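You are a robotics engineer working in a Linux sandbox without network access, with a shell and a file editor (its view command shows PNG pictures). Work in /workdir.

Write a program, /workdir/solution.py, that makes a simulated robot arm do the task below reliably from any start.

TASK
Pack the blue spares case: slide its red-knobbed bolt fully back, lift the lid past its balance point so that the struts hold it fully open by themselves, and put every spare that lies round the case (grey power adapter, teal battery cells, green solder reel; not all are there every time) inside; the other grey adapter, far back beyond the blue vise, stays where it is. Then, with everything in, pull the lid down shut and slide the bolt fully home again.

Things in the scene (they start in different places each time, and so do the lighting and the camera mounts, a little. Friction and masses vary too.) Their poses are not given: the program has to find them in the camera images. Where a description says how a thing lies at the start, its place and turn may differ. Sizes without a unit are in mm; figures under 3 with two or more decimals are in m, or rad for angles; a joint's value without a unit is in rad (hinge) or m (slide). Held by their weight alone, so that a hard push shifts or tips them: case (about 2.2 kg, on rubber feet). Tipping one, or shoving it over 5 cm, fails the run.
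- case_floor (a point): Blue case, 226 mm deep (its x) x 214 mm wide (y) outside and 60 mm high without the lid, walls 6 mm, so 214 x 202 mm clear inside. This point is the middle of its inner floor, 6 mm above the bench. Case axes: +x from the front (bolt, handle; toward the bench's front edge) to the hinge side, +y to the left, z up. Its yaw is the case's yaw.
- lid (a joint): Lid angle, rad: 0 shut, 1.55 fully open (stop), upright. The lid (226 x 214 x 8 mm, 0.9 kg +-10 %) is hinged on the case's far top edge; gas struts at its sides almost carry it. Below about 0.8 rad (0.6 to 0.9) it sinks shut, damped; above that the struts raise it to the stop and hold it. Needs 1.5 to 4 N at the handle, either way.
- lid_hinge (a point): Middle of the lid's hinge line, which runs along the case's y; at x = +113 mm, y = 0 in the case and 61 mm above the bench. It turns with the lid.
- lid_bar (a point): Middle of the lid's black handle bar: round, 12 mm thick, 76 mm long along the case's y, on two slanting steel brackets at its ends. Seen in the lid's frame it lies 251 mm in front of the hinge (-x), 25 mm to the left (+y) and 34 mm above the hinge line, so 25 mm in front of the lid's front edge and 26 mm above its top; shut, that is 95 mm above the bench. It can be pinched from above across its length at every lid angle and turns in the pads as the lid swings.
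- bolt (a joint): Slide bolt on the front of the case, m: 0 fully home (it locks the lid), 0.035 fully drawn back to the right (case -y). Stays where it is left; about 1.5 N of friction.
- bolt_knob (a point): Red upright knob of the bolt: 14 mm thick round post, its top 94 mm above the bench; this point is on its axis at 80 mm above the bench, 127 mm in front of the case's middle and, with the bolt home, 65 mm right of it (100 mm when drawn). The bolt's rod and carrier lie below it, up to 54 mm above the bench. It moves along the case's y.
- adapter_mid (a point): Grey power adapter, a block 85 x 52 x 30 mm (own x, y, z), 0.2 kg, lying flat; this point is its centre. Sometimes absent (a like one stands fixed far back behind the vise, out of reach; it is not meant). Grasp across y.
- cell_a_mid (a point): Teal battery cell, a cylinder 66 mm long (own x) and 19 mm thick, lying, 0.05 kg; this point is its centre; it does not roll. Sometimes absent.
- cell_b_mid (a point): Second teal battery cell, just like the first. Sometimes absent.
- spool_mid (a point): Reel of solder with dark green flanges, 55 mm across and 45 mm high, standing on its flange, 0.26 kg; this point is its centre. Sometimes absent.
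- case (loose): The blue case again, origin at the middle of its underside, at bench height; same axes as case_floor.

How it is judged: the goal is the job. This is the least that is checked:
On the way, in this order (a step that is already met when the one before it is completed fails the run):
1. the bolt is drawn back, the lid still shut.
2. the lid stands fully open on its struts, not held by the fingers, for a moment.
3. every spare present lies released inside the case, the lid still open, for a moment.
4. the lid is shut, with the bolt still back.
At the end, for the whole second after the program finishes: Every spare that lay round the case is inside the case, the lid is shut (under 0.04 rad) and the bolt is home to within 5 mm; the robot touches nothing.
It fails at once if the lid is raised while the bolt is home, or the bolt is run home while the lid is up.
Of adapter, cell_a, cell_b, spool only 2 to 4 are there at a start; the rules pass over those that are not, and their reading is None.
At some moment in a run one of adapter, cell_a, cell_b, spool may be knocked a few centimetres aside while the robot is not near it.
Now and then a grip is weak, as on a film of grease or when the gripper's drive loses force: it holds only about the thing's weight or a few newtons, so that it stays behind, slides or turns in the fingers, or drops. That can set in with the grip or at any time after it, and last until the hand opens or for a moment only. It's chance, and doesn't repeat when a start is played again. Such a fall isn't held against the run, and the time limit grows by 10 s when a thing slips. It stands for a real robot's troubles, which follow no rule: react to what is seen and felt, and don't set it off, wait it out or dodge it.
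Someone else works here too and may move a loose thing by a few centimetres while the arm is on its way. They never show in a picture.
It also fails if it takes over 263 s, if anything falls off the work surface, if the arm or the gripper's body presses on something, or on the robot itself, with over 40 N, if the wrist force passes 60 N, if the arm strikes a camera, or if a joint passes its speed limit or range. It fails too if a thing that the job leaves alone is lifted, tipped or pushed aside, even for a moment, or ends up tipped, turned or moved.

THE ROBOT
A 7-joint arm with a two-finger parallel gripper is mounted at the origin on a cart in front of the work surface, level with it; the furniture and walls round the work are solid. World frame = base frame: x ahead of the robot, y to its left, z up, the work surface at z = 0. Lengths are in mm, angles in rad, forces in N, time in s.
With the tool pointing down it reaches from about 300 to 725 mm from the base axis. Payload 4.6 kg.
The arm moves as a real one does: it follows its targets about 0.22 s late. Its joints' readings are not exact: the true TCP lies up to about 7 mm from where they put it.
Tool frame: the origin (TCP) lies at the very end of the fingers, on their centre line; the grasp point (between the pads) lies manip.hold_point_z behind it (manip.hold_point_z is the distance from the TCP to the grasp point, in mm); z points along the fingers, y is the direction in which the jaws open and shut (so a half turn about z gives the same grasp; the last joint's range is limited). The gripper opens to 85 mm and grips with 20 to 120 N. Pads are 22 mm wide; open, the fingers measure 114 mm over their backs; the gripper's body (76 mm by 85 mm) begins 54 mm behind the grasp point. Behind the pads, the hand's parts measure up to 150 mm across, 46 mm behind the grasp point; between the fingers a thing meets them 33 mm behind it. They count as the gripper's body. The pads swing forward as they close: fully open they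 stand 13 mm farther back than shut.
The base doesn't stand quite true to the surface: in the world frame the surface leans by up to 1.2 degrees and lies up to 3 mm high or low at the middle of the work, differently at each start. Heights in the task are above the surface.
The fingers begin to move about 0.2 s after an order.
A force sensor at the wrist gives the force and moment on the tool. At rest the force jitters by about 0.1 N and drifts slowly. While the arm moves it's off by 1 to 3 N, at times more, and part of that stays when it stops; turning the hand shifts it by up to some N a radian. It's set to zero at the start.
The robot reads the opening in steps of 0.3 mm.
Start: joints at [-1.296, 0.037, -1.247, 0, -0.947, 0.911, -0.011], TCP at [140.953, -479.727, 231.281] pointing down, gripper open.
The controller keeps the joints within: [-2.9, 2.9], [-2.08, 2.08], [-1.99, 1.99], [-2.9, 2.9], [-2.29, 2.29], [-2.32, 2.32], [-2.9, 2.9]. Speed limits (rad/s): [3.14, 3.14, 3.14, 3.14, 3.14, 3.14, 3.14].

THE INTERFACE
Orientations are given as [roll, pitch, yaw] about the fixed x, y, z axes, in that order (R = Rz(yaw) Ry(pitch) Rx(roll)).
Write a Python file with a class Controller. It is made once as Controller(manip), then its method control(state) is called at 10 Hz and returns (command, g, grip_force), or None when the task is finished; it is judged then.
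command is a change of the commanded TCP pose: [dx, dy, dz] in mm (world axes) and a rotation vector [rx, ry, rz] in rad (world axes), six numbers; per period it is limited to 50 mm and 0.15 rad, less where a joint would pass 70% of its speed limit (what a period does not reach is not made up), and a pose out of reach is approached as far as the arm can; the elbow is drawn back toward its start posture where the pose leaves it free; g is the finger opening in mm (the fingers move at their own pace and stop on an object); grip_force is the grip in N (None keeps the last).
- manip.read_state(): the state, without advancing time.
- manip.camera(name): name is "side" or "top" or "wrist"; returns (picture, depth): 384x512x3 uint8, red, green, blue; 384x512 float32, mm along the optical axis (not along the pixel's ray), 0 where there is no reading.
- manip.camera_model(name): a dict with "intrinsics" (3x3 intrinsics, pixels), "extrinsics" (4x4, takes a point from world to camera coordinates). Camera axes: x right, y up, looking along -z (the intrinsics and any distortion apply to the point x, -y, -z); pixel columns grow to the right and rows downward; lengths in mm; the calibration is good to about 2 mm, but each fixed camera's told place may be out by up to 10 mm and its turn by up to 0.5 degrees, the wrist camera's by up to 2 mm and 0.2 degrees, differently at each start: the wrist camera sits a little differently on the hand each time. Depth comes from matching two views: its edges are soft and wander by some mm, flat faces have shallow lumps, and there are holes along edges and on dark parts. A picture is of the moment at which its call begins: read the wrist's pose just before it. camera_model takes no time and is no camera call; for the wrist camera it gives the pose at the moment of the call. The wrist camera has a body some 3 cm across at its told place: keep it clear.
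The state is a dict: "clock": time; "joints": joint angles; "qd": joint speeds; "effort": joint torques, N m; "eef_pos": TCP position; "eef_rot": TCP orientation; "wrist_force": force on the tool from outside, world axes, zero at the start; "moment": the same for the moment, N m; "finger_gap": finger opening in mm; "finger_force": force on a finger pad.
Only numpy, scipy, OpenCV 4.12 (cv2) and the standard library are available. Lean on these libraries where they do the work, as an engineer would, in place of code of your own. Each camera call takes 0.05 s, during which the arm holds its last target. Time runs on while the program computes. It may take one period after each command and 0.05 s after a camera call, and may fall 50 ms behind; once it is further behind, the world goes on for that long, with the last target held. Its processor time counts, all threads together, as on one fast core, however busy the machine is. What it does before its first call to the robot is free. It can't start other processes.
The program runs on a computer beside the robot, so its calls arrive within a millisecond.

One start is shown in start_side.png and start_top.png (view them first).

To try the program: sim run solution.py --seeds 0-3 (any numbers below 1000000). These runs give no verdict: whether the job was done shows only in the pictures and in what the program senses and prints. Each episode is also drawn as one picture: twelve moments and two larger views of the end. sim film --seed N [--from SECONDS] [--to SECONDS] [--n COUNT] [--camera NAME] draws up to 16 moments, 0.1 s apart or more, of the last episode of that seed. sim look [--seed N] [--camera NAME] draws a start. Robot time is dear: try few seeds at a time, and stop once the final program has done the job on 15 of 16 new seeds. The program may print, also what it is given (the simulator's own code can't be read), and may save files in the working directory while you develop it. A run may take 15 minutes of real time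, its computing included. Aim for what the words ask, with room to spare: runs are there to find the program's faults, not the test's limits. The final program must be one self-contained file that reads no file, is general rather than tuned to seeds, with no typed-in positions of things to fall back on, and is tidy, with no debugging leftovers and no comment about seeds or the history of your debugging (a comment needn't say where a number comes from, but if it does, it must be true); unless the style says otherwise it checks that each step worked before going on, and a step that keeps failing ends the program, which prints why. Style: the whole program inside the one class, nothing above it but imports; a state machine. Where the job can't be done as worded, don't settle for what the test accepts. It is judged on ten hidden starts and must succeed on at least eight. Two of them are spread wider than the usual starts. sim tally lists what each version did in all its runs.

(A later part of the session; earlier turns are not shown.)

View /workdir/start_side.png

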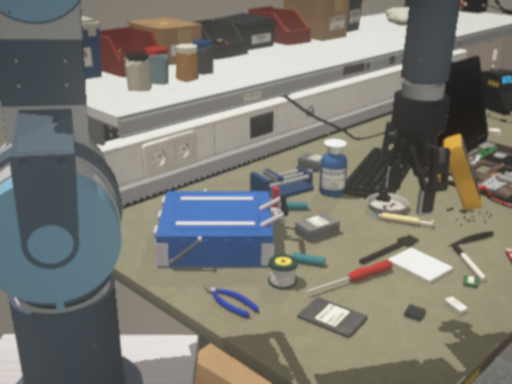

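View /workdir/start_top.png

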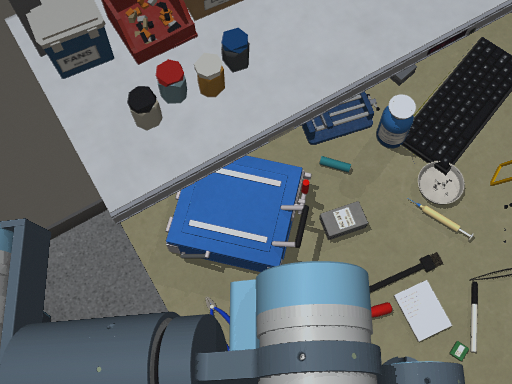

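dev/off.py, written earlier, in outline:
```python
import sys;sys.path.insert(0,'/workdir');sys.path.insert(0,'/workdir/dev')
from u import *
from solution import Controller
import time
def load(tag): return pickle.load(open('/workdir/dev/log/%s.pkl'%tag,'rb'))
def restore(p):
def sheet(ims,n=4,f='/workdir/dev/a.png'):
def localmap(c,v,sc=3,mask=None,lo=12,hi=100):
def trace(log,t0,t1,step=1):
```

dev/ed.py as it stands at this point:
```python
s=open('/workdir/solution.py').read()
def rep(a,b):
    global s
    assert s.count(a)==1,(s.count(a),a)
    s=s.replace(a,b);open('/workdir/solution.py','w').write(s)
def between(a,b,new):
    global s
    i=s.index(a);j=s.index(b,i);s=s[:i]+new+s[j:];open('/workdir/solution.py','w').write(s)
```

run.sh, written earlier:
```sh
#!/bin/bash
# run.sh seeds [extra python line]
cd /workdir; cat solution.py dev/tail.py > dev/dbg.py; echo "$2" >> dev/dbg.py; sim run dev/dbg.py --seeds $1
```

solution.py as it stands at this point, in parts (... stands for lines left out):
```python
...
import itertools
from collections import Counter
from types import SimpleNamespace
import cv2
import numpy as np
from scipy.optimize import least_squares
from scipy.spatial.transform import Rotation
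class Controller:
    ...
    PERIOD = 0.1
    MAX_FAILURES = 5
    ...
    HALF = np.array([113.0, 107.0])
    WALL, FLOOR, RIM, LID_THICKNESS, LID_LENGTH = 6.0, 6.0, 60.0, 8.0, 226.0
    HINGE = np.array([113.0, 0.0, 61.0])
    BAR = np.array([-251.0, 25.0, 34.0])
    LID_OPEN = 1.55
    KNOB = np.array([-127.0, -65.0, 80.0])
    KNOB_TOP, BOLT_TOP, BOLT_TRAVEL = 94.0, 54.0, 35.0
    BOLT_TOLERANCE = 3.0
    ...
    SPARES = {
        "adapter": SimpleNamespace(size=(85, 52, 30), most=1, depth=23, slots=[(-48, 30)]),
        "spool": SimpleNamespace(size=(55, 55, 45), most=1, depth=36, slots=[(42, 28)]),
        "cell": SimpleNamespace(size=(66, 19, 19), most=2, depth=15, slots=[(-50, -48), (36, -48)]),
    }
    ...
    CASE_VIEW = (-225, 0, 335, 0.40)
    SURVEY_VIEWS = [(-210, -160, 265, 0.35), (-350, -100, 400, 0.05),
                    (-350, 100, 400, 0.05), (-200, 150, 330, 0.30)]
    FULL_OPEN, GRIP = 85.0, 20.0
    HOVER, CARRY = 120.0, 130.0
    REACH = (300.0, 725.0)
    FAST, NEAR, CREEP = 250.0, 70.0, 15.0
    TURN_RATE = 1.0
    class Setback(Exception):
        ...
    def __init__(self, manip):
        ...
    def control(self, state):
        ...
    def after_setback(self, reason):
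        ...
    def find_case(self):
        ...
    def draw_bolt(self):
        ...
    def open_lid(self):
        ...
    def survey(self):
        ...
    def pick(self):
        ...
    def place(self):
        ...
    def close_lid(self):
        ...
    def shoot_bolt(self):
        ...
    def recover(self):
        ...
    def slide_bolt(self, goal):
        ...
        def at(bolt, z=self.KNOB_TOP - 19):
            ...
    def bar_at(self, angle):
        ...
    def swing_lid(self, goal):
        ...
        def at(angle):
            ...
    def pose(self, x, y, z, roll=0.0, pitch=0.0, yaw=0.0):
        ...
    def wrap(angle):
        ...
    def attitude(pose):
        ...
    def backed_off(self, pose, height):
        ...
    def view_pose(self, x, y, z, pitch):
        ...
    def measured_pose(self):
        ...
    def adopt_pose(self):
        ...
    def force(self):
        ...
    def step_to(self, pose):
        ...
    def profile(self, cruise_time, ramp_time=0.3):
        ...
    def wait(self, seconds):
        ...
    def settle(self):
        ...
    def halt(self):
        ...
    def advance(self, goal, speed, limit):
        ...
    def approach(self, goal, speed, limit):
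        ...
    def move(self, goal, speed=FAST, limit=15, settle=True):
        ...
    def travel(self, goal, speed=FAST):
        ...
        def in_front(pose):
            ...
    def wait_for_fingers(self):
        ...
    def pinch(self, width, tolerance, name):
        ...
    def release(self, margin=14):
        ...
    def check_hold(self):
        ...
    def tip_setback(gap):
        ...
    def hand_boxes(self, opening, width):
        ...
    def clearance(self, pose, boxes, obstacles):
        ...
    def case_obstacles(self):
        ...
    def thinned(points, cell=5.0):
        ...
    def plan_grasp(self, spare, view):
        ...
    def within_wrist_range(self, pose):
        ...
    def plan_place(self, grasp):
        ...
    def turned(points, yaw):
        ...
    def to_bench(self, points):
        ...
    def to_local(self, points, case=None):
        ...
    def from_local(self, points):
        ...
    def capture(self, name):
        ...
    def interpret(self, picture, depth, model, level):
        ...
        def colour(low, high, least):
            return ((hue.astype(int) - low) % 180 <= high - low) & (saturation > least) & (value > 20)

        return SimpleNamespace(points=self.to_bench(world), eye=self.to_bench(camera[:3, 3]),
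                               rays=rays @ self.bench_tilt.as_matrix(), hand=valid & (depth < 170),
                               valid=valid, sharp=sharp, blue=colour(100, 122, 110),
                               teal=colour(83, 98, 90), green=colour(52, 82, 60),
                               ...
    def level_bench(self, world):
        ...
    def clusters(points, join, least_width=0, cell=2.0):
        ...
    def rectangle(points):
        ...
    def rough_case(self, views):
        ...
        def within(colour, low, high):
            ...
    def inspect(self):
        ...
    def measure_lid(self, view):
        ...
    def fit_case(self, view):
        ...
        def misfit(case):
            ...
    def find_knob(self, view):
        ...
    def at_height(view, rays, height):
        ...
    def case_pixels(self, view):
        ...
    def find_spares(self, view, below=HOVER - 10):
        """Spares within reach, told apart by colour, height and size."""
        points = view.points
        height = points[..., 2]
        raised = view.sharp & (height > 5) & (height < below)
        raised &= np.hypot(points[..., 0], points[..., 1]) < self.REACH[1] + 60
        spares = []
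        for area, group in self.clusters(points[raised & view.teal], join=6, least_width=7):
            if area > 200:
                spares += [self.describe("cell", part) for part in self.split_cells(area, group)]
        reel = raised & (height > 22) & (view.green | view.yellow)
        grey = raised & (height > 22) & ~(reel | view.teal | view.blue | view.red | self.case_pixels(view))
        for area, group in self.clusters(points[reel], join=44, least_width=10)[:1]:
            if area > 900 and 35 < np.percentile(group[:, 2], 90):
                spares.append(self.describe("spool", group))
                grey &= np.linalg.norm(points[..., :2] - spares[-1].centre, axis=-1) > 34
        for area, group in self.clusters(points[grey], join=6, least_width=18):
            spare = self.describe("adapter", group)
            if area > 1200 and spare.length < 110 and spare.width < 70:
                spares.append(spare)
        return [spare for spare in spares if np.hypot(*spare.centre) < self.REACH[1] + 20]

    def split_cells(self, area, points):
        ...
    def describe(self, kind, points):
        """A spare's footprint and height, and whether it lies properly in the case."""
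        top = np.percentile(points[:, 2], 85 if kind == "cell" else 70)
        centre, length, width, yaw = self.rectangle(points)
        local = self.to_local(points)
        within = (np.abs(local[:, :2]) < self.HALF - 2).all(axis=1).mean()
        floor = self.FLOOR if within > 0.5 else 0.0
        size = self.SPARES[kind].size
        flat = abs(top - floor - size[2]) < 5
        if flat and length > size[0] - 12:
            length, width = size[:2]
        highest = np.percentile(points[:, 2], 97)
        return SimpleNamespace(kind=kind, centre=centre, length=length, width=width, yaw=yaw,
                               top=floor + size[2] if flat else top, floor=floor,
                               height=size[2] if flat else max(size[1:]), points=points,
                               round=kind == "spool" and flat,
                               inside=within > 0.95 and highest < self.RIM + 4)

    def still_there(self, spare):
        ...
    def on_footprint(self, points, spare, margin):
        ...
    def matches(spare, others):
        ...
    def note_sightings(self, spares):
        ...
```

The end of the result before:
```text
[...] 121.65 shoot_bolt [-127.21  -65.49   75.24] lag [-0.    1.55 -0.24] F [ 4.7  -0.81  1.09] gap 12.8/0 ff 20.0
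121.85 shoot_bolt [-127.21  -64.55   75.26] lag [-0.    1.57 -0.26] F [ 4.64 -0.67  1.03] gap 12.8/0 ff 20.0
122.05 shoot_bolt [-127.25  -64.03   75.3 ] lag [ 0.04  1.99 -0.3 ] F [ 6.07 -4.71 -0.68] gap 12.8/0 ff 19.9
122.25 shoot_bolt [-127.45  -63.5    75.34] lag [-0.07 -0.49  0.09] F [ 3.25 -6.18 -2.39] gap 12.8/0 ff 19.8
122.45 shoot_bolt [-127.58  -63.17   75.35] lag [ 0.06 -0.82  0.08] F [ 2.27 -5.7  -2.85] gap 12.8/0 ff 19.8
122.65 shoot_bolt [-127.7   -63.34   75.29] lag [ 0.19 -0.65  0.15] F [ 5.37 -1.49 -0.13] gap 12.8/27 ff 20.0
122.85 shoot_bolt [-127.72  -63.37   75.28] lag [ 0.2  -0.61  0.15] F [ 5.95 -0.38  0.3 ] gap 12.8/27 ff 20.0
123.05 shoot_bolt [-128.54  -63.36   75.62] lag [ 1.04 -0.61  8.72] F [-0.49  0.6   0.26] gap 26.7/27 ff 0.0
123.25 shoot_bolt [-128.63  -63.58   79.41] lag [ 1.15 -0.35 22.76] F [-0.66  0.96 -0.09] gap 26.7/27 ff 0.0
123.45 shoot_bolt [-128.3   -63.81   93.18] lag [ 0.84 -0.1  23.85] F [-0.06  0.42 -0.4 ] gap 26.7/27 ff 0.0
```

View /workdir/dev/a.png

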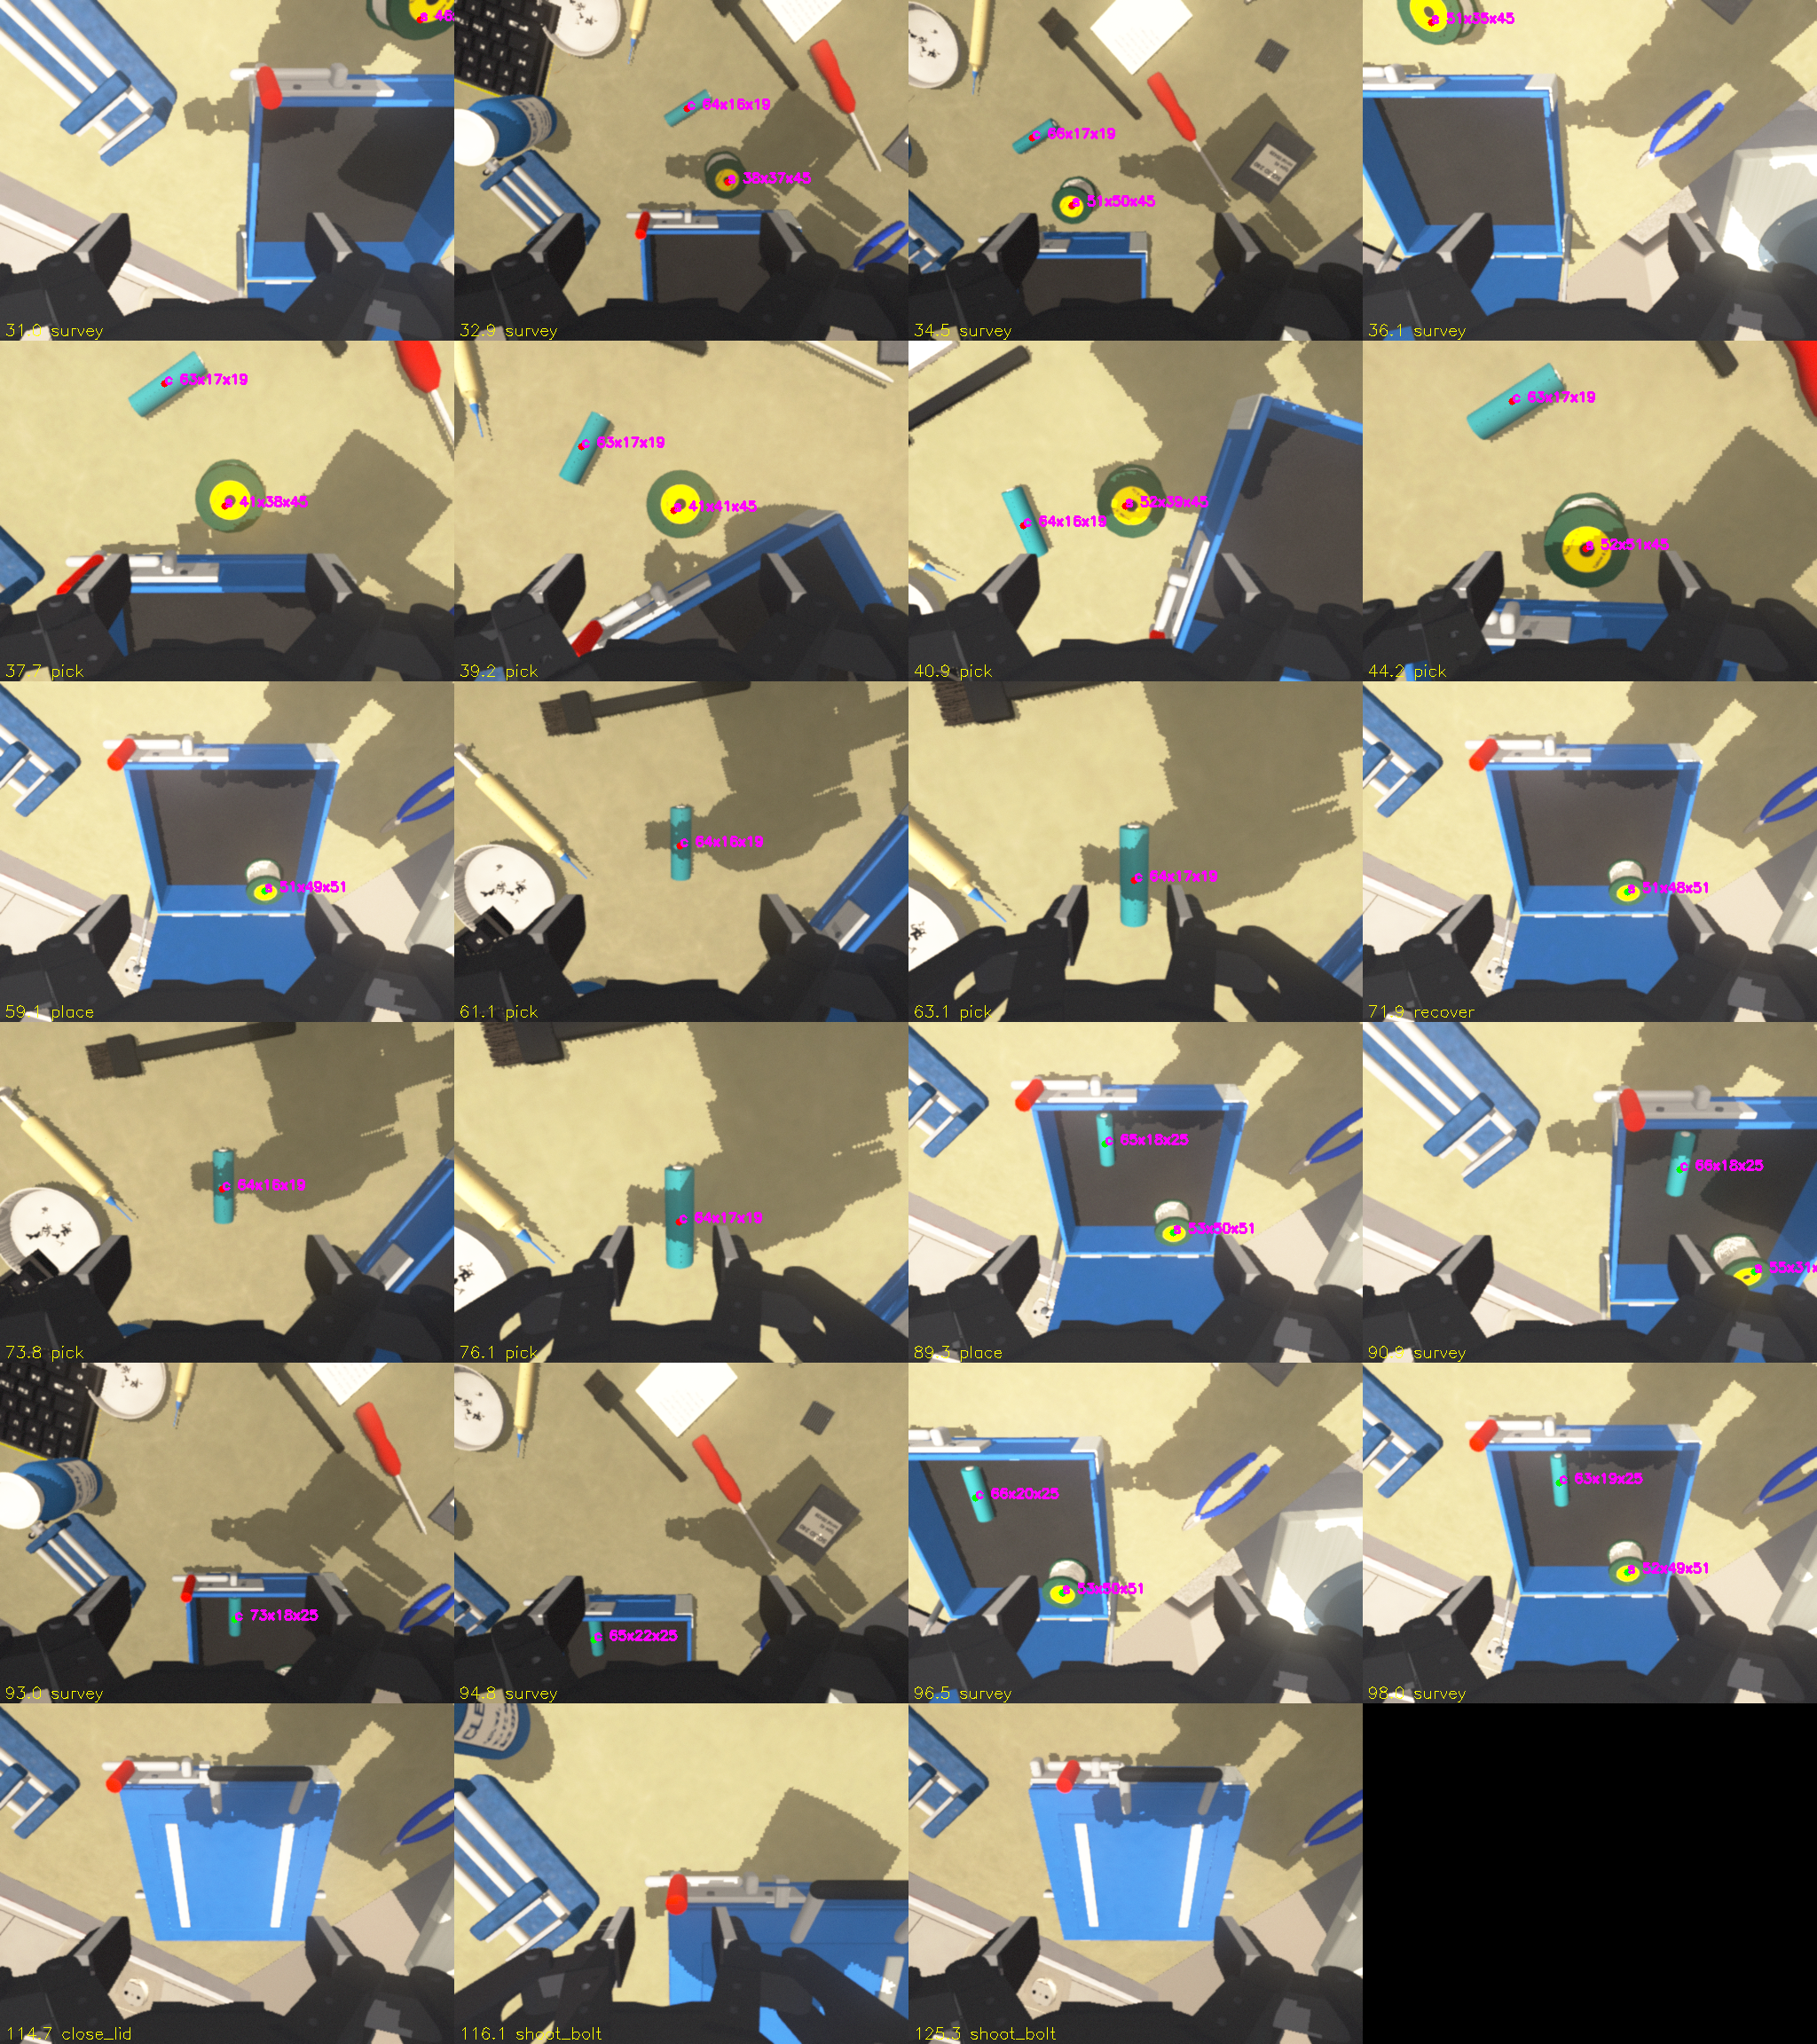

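```bash
cd /workdir; python3 - <<'E'
import sys;sys.path.insert(0,'dev')
from off import *
rows=[]
def row(hsv,m):
    h=np.bincount(hsv[...,0][m],minlength=180)[:130];r=np.clip(np.log1p(h)*30,0,255).astype(np.uint8)
    return np.repeat(np.repeat(r[None],10,1),14,0)
for f in open('dev/l.txt').read().split():
    hsv=cv2.cvtColor(cv2.imread(f)[140:300,150:400],cv2.COLOR_BGR2HSV);rows.append(row(hsv,(hsv[...,1]>70)&(hsv[...,2]>25)))
for tag in (15289,4847):
    log,pics=load(tag);rows.append(rows[0]*0+255)
    for p in pics[6:16]:
        c,v=restore(p);hsv=cv2.cvtColor(p[0],cv2.COLOR_RGB2HSV);rows.append(row(hsv,(hsv[...,1]>70)&v.sharp&(v.points[...,2]>12)&(v.points[...,2]<75)))
im=cv2.applyColorMap(np.vstack(rows+[rows[0]*0]*2),cv2.COLORMAP_TURBO)
for h in range(0,130,10): cv2.putText(im,'|%d'%h,(h*10,im.shape[0]-8),0,.5,(255,255,255))
cv2.imwrite('dev/a.png',im)
E
```

View /workdir/dev/a.png

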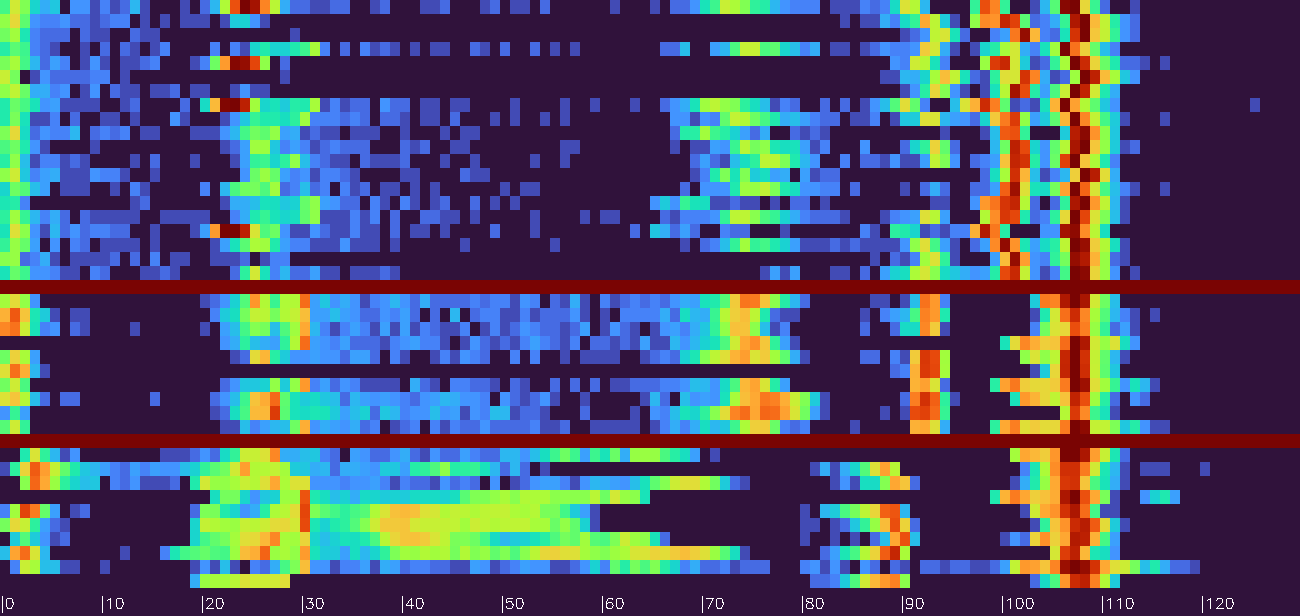

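```bash
cd /workdir; python3 - <<'E'
import sys;sys.path.insert(0,'dev')
from ed import *
rep("blue=colour(100, 122, 110)","blue=colour(98, 122, 110)")
rep("teal=colour(83, 98, 90), green=colour(52, 82, 60)","teal=colour(76, 98, 90), green=colour(32, 86, 60)")
between("        spares = []\n        for area","        for area, group in self.clusters(points[grey]",'''        spares = []
        reel = raised & (height > 28) & (view.green | view.yellow)
        for area, group in self.clusters(points[reel], join=44, least_width=24)[:1]:
            if area > 900 and np.percentile(group[:, 2], 90) > 38:
                spares.append(self.describe("spool", group))
                raised &= np.linalg.norm(points[..., :2] - spares[-1].centre, axis=-1) > 31
        for area, group in self.clusters(points[raised & view.teal], join=6, least_width=9):
            if area > 200:
                spares += [self.describe("cell", part) for part in self.split_cells(area, group)]
        grey = raised & (height > 22) & ~(view.teal | view.blue | view.red | self.case_pixels(view))
''')
rep('''        if flat and length > size[0] - 12:
''','''        if flat:
''')
E
python3 - <<'E'
import sys;sys.path.insert(0,'dev')
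from off import *
for tag in (4847,15289):
  log,pics=load(tag)
  for p in pics[2:]:
    c,v=restore(p)
    if c.lid>1: print(p[3]['t'].__round__(1),[(s.kind[0],int(s.inside),*np.round(c.rectangle(s.points)[1:3]).tolist()) for s in c.find_spares(v)])
E
dev/run.sh 2; dev/run.sh 8; dev/run.sh 11; dev/run.sh 13
```

```text
31.0 []
32.9 [('s', 0, 50.0, 49.0), ('c', 0, 63.0, 16.0)]
34.5 [('s', 0, 52.0, 50.0), ('c', 0, 65.0, 17.0)]
36.1 [('s', 0, 52.0, 34.0)]
37.7 [('s', 0, 52.0, 50.0), ('c', 0, 63.0, 16.0)]
39.2 [('s', 0, 51.0, 51.0), ('c', 0, 63.0, 17.0)]
40.9 [('s', 0, 51.0, 51.0), ('c', 0, 57.0, 16.0)]
44.2 [('s', 0, 52.0, 52.0), ('c', 0, 63.0, 17.0)]
59.1 [('s', 1, 51.0, 50.0)]
61.1 [('c', 0, 64.0, 16.0)]
63.1 [('c', 0, 64.0, 17.0)]
71.9 [('s', 1, 52.0, 48.0)]
73.8 [('c', 0, 64.0, 16.0)]
76.1 [('c', 0, 64.0, 17.0)]
89.3 [('s', 1, 53.0, 49.0), ('c', 1, 63.0, 18.0)]
90.9 [('s', 1, 41.0, 29.0), ('c', 1, 65.0, 16.0)]
93.0 [('c', 1, 71.0, 18.0)]
94.8 [('c', 1, 64.0, 22.0)]
96.5 [('s', 1, 53.0, 50.0), ('c', 1, 64.0, 17.0)]
98.0 [('s', 1, 52.0, 49.0), ('c', 1, 62.0, 19.0)]
114.7 []
30.2 [('s', 0, 47.0, 32.0), ('c', 0, 64.0, 16.0)]
32.5 [('s', 0, 50.0, 49.0), ('c', 0, 64.0, 17.0), ('c', 0, 63.0, 15.0)]
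34.4 [('s', 0, 50.0, 46.0), ('c', 0, 67.0, 17.0)]
36.0 [('s', 0, 47.0, 30.0)]
38.1 [('c', 0, 64.0, 17.0), ('c', 0, 35.0, 18.0), ('c', 0, 43.0, 15.0)]
40.2 [('c', 0, 64.0, 17.0)]
52.8 [('c', 1, 64.0, 19.0)]
54.1 [('s', 0, 51.0, 51.0), ('c', 0, 64.0, 17.0), ('c', 1, 49.0, 17.0)]
56.2 [('s', 0, 53.0, 51.0), ('c', 0, 65.0, 17.0)]
71.0 [('s', 1, 51.0, 47.0), ('c', 1, 64.0, 19.0)]
73.0 [('c', 0, 63.0, 17.0)]
75.2 [('c', 0, 65.0, 17.0)]
88.2 [('s', 1, 48.0, 48.0), ('c', 1, 64.0, 20.0), ('c', 1, 65.0, 20.0)]
89.8 [('s', 1, 54.0, 51.0), ('c', 1, 66.0, 18.0), ('c', 1, 65.0, 15.0)]
92.3 [('c', 1, 66.0, 18.0)]
94.0 [('c', 1, 71.0, 21.0), ('c', 1, 67.0, 20.0)]
95.5 [('s', 1, 49.0, 36.0), ('c', 1, 66.0, 17.0), ('c', 1, 66.0, 18.0)]
97.0 [('s', 1, 51.0, 48.0), ('c', 1, 65.0, 19.0), ('c', 1, 63.0, 20.0)]
113.7 []
seed 2: ran (117.33 s, 0.23 s of it while the program computed)
  peaks (forces smoothed over 0.04 s; joint_speed as a share of its limit): {'wrist_N': 21.19, 'joint_speed': 0.39}; upsets: ['case was moved 19 mm at 3.4 s', 'spool knocked at 51.5 s']
  printed:
      2.6 find_case case [ 436.83 -148.13    1.47] lid 0.014 bolt 0.2 [] todo []
    4.0 s, draw_bolt: the knob is not where it was seen
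      6.8 recover case [ 453.64 -157.37    1.47] lid 0.014 bolt 0.1 [] todo []
      16.6 draw_bolt case [ 453.19 -157.4     1.47] lid 0.014 bolt 34.3 [] todo []
      33.0 open_lid case [ 453.23 -157.99    1.47] lid 1.554 bolt 34.2 [] todo [('s', -166, 149), ('c', -151, -76)]
      50.4 grasp cell [-148.43  -75.24    1.67] [ 0.    0.45 -1.49] clr 6.0 open 85 w 66 shift 0
      63.9 place case [ 453.22 -157.99    1.47] lid 1.555 bolt 34.1 [('c', 13, -20)] todo [('s', -178, 149), ('c', -229, -148), ('a', -226, 56), ('s', -147, 180)]
      74.3 grasp spool [-146.87  180.96    4.37] [ 0.    0.   -1.55] clr 11.5 open 77 w 55 shift 0
      84.9 place case [ 453.24 -157.91    1.47] lid 1.553 bolt 33.9 [('s', -58, 17), ('c', 13, -20)] todo [('c', -230, -148), ('a', -226, 56)]
      90.8 grasp cell [-228.59 -147.86    3.82] [ 0.    0.   -2.12] clr 46.1 open 41 w 19 shift 0
      103.2 place case [ 453.18 -158.07    1.47] lid 1.557 bolt 34.1 [('s', -58, 18), ('c', 12, -21), ('c', 52, 25)] todo [('a', -226, 56)]
      109.7 grasp adapter [-224.65   56.6     2.99] [ 0.    0.   -2.62] clr 45.1 open 74 w 52 shift 0
    112.2 s, place: no free place in the case for the adapter
    113.2 s, place: no free place in the case for the adapter
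    114.1 s, place: no free place in the case for the adapter
    115.0 s, place: no free place in the case for the adapter
    115.9 s, place: no free place in the case for the adapter
    Giving up: place keeps failing (no free place in the case for the adapter).
      tag 12743
seed 2 drawn, picture: /workdir/pics/film_8_2.png
1 run
seed 8: ran (168.02 s, 0.12 s of it while the program computed)
  peaks (forces smoothed over 0.04 s; joint_speed as a share of its limit): {'wrist_N': 16.61, 'joint_speed': 0.34}; upsets: ['case was moved 16 mm at 3.8 s', 'spool knocked at 15.1 s']
  printed:
      2.8 find_case case [ 485.6  -104.3     1.65] lid 0.014 bolt -1.7 [] todo []
    4.2 s, draw_bolt: the knob is not where it was seen
      7.0 recover case [471.15 -95.32   1.65] lid 0.015 bolt -0.0 [] todo []
      16.8 draw_bolt case [471.22 -95.47   1.65] lid 0.015 bolt 34.4 [] todo []
      33.1 open_lid case [472.12 -96.8    1.65] lid 1.551 bolt 33.9 [] todo [('c', -169, -58)]
      49.4 grasp cell [-167.2   -60.08   -0.9 ] [ 0.    0.25 -1.78] clr 10.9 open 85 w 66 shift 0
      63.0 place case [471.88 -96.81   1.65] lid 1.548 bolt 34.3 [('c', 11, -29)] todo [('s', -248, 21), ('c', -256, 134), ('a', -253, -81)]
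      70.2 grasp spool [-247.76   21.75    4.37] [ 0.    0.   -1.94] clr 10.9 open 77 w 55 shift 0
      81.0 place case [471.87 -96.94   1.65] lid 1.551 bolt 34.3 [('s', -52, 15), ('c', 11, -29)] todo [('c', -256, 134), ('a', -253, -81)]
      87.0 grasp cell [-256.24  134.94    3.82] [ 0.    0.   -0.74] clr 39.2 open 41 w 19 shift 0
    89.3 s, pick: the cell slipped out of the fingers
      92.8 recover case [471.79 -96.94   1.65] lid 1.552 bolt 34.5 [('s', -51, 16), ('c', 12, -29)] todo [('a', -253, -81), ('c', -256, 135)]
      99.9 grasp adapter [-251.4   -80.37    2.99] [ 0.    0.   -2.87] clr 44.0 open 74 w 52 shift 0
      112.5 place case [471.81 -96.76   1.65] lid 1.548 bolt 34.6 [('s', -51, 15), ('c', 10, -29), ('a', 53, 24)] todo [('c', -257, 134)]
      118.5 grasp cell [-257.1   134.63    3.82] [ 0.    0.   -0.74] clr 38.7 open 41 w 19 shift 0
      130.8 place case [471.82 -96.89   1.65] lid 1.552 bolt 34.9 [('s', -51, 16), ('c', 12, -29), ('c', -44, -56), ('a', 52, 24)] todo []
      139.8 survey case [471.83 -96.81   1.65] lid 1.550 bolt 34.6 [('s', -51, 16), ('c', 11, -29), ('c', -45, -56), ('a', 53, 23)] todo []
      156.4 close_lid case [470.91 -97.57   1.65] lid 0.014 bolt 34.8 [('s', -50, 15), ('c', 12, -30), ('c', -45, -56), ('a', 54, 22)] todo []
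      166.6 shoot_bolt case [471.01 -97.73   1.66] lid 0.015 bolt -0.0 [('s', -50, 15), ('c', 12, -30), ('c', -44, -56), ('a', 54, 22)] todo []
    Packed spool, cell, cell, adapter; lid shut, bolt home.
      tag 3787
seed 8 drawn, picture: /workdir/pics/film_9_8.png
1 run
seed 11: ran (168.3 s, 0.15 s of it while the program computed)
  peaks (forces smoothed over 0.04 s; joint_speed as a share of its limit): {'wrist_N': 17.8, 'joint_speed': 0.4}; upsets: ['cell_b knocked at 22.5 s']
  printed:
      2.7 find_case case [ 465.32 -122.39    1.46] lid 0.011 bolt -2.1 [] todo []
      12.3 draw_bolt case [ 462.47 -121.99    1.46] lid 0.011 bolt 34.7 [] todo []
      28.6 open_lid case [ 464.07 -122.82    1.46] lid 1.530 bolt 32.2 [] todo [('s', -94, -171)]
      47.9 grasp spool [ -91.38 -173.69    4.37] [ 0.    0.   -2.79] clr 11.2 open 77 w 55 shift 0
    50.2 s, pick: the spool slipped out of the fingers
      54.1 recover case [ 462.49 -123.11    1.45] lid 1.535 bolt 35.4 [] todo [('c', -246, -110), ('c', -204, 51), ('a', -208, -22), ('s', -89, -176)]
      59.9 grasp cell [-244.95 -109.95    3.82] [ 0.    0.   -1.81] clr 25.3 open 41 w 19 shift 0
      70.7 place case [ 462.4  -122.93    1.45] lid 1.535 bolt 35.3 [('c', -51, -39)] todo [('c', -204, 52), ('a', -208, -21), ('s', -90, -176)]
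      76.8 grasp cell [-203.61   52.67    3.82] [ 0.    0.   -0.73] clr 24.7 open 41 w 19 shift 0
      88.5 place case [ 462.46 -122.99    1.45] lid 1.535 bolt 35.4 [('c', -50, -39), ('c', 29, -39)] todo [('a', -208, -21), ('s', -89, -176)]
      94.9 grasp adapter [-205.78  -20.89    2.99] [ 0.   0.  -2.3] clr 25.2 open 74 w 52 shift 0
      105.6 place case [ 462.47 -122.89    1.45] lid 1.535 bolt 35.5 [('c', -51, -39), ('c', 29, -39), ('a', -52, 25)] todo [('s', -89, -176)]
      119.8 grasp spool [ -92.92 -173.22    4.37] [ 0.    0.   -2.74] clr 12.7 open 77 w 55 shift 0
      131.8 place case [ 462.35 -123.07    1.45] lid 1.537 bolt 34.6 [('s', 35, 27), ('c', -50, -39), ('c', 29, -39), ('a', -52, 25)] todo []
      140.2 survey case [ 462.41 -123.07    1.45] lid 1.538 bolt 34.6 [('s', 35, 27), ('c', -50, -39), ('c', 30, -39), ('a', -52, 25)] todo []
      156.8 close_lid case [ 461.98 -123.71    1.46] lid 0.011 bolt 34.7 [('s', 36, 26), ('c', -50, -40), ('c', 30, -40), ('a', -51, 25)] todo []
      166.8 shoot_bolt case [ 461.99 -123.88    1.46] lid 0.012 bolt 0.1 [('s', 36, 26), ('c', -49, -40), ('c', 31, -40), ('a', -51, 25)] todo []
    Packed spool, cell, cell, adapter; lid shut, bolt home.
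      tag 26235
seed 11 drawn, picture: /workdir/pics/film_10_11.png
1 run
seed 13: ran (50.4 s)
  peaks (forces smoothed over 0.04 s; joint_speed as a share of its limit): {'wrist_N': 15.44, 'joint_speed': 0.45}; upsets: ['case was moved 32 mm at 2.0 s', 'adapter knocked at 46.8 s']
  printed:
      3.5 find_case case [ 476.21 -166.62    1.56] lid 0.013 bolt 0.9 [] todo []
      13.9 draw_bolt case [ 476.24 -166.37    1.56] lid 0.014 bolt 34.5 [] todo []
      30.4 open_lid case [ 476.68 -168.4     1.56] lid 1.545 bolt 34.2 [] todo [('s', -155, -140), ('c', -171, 172), ('a', -162, -39)]
    42.1 s, pick: the arm did not reach its target
    43.5 s, recover: the arm did not reach its target
    44.9 s, recover: the arm did not reach its target
    46.3 s, recover: the arm did not reach its target
    47.7 s, recover: the arm did not reach its target
    49.1 s, recover: the arm did not reach its target
    Giving up: recover keeps failing (the arm did not reach its target).
      tag 29160
seed 13 drawn, picture: /workdir/pics/film_11_13.png
1 run
```

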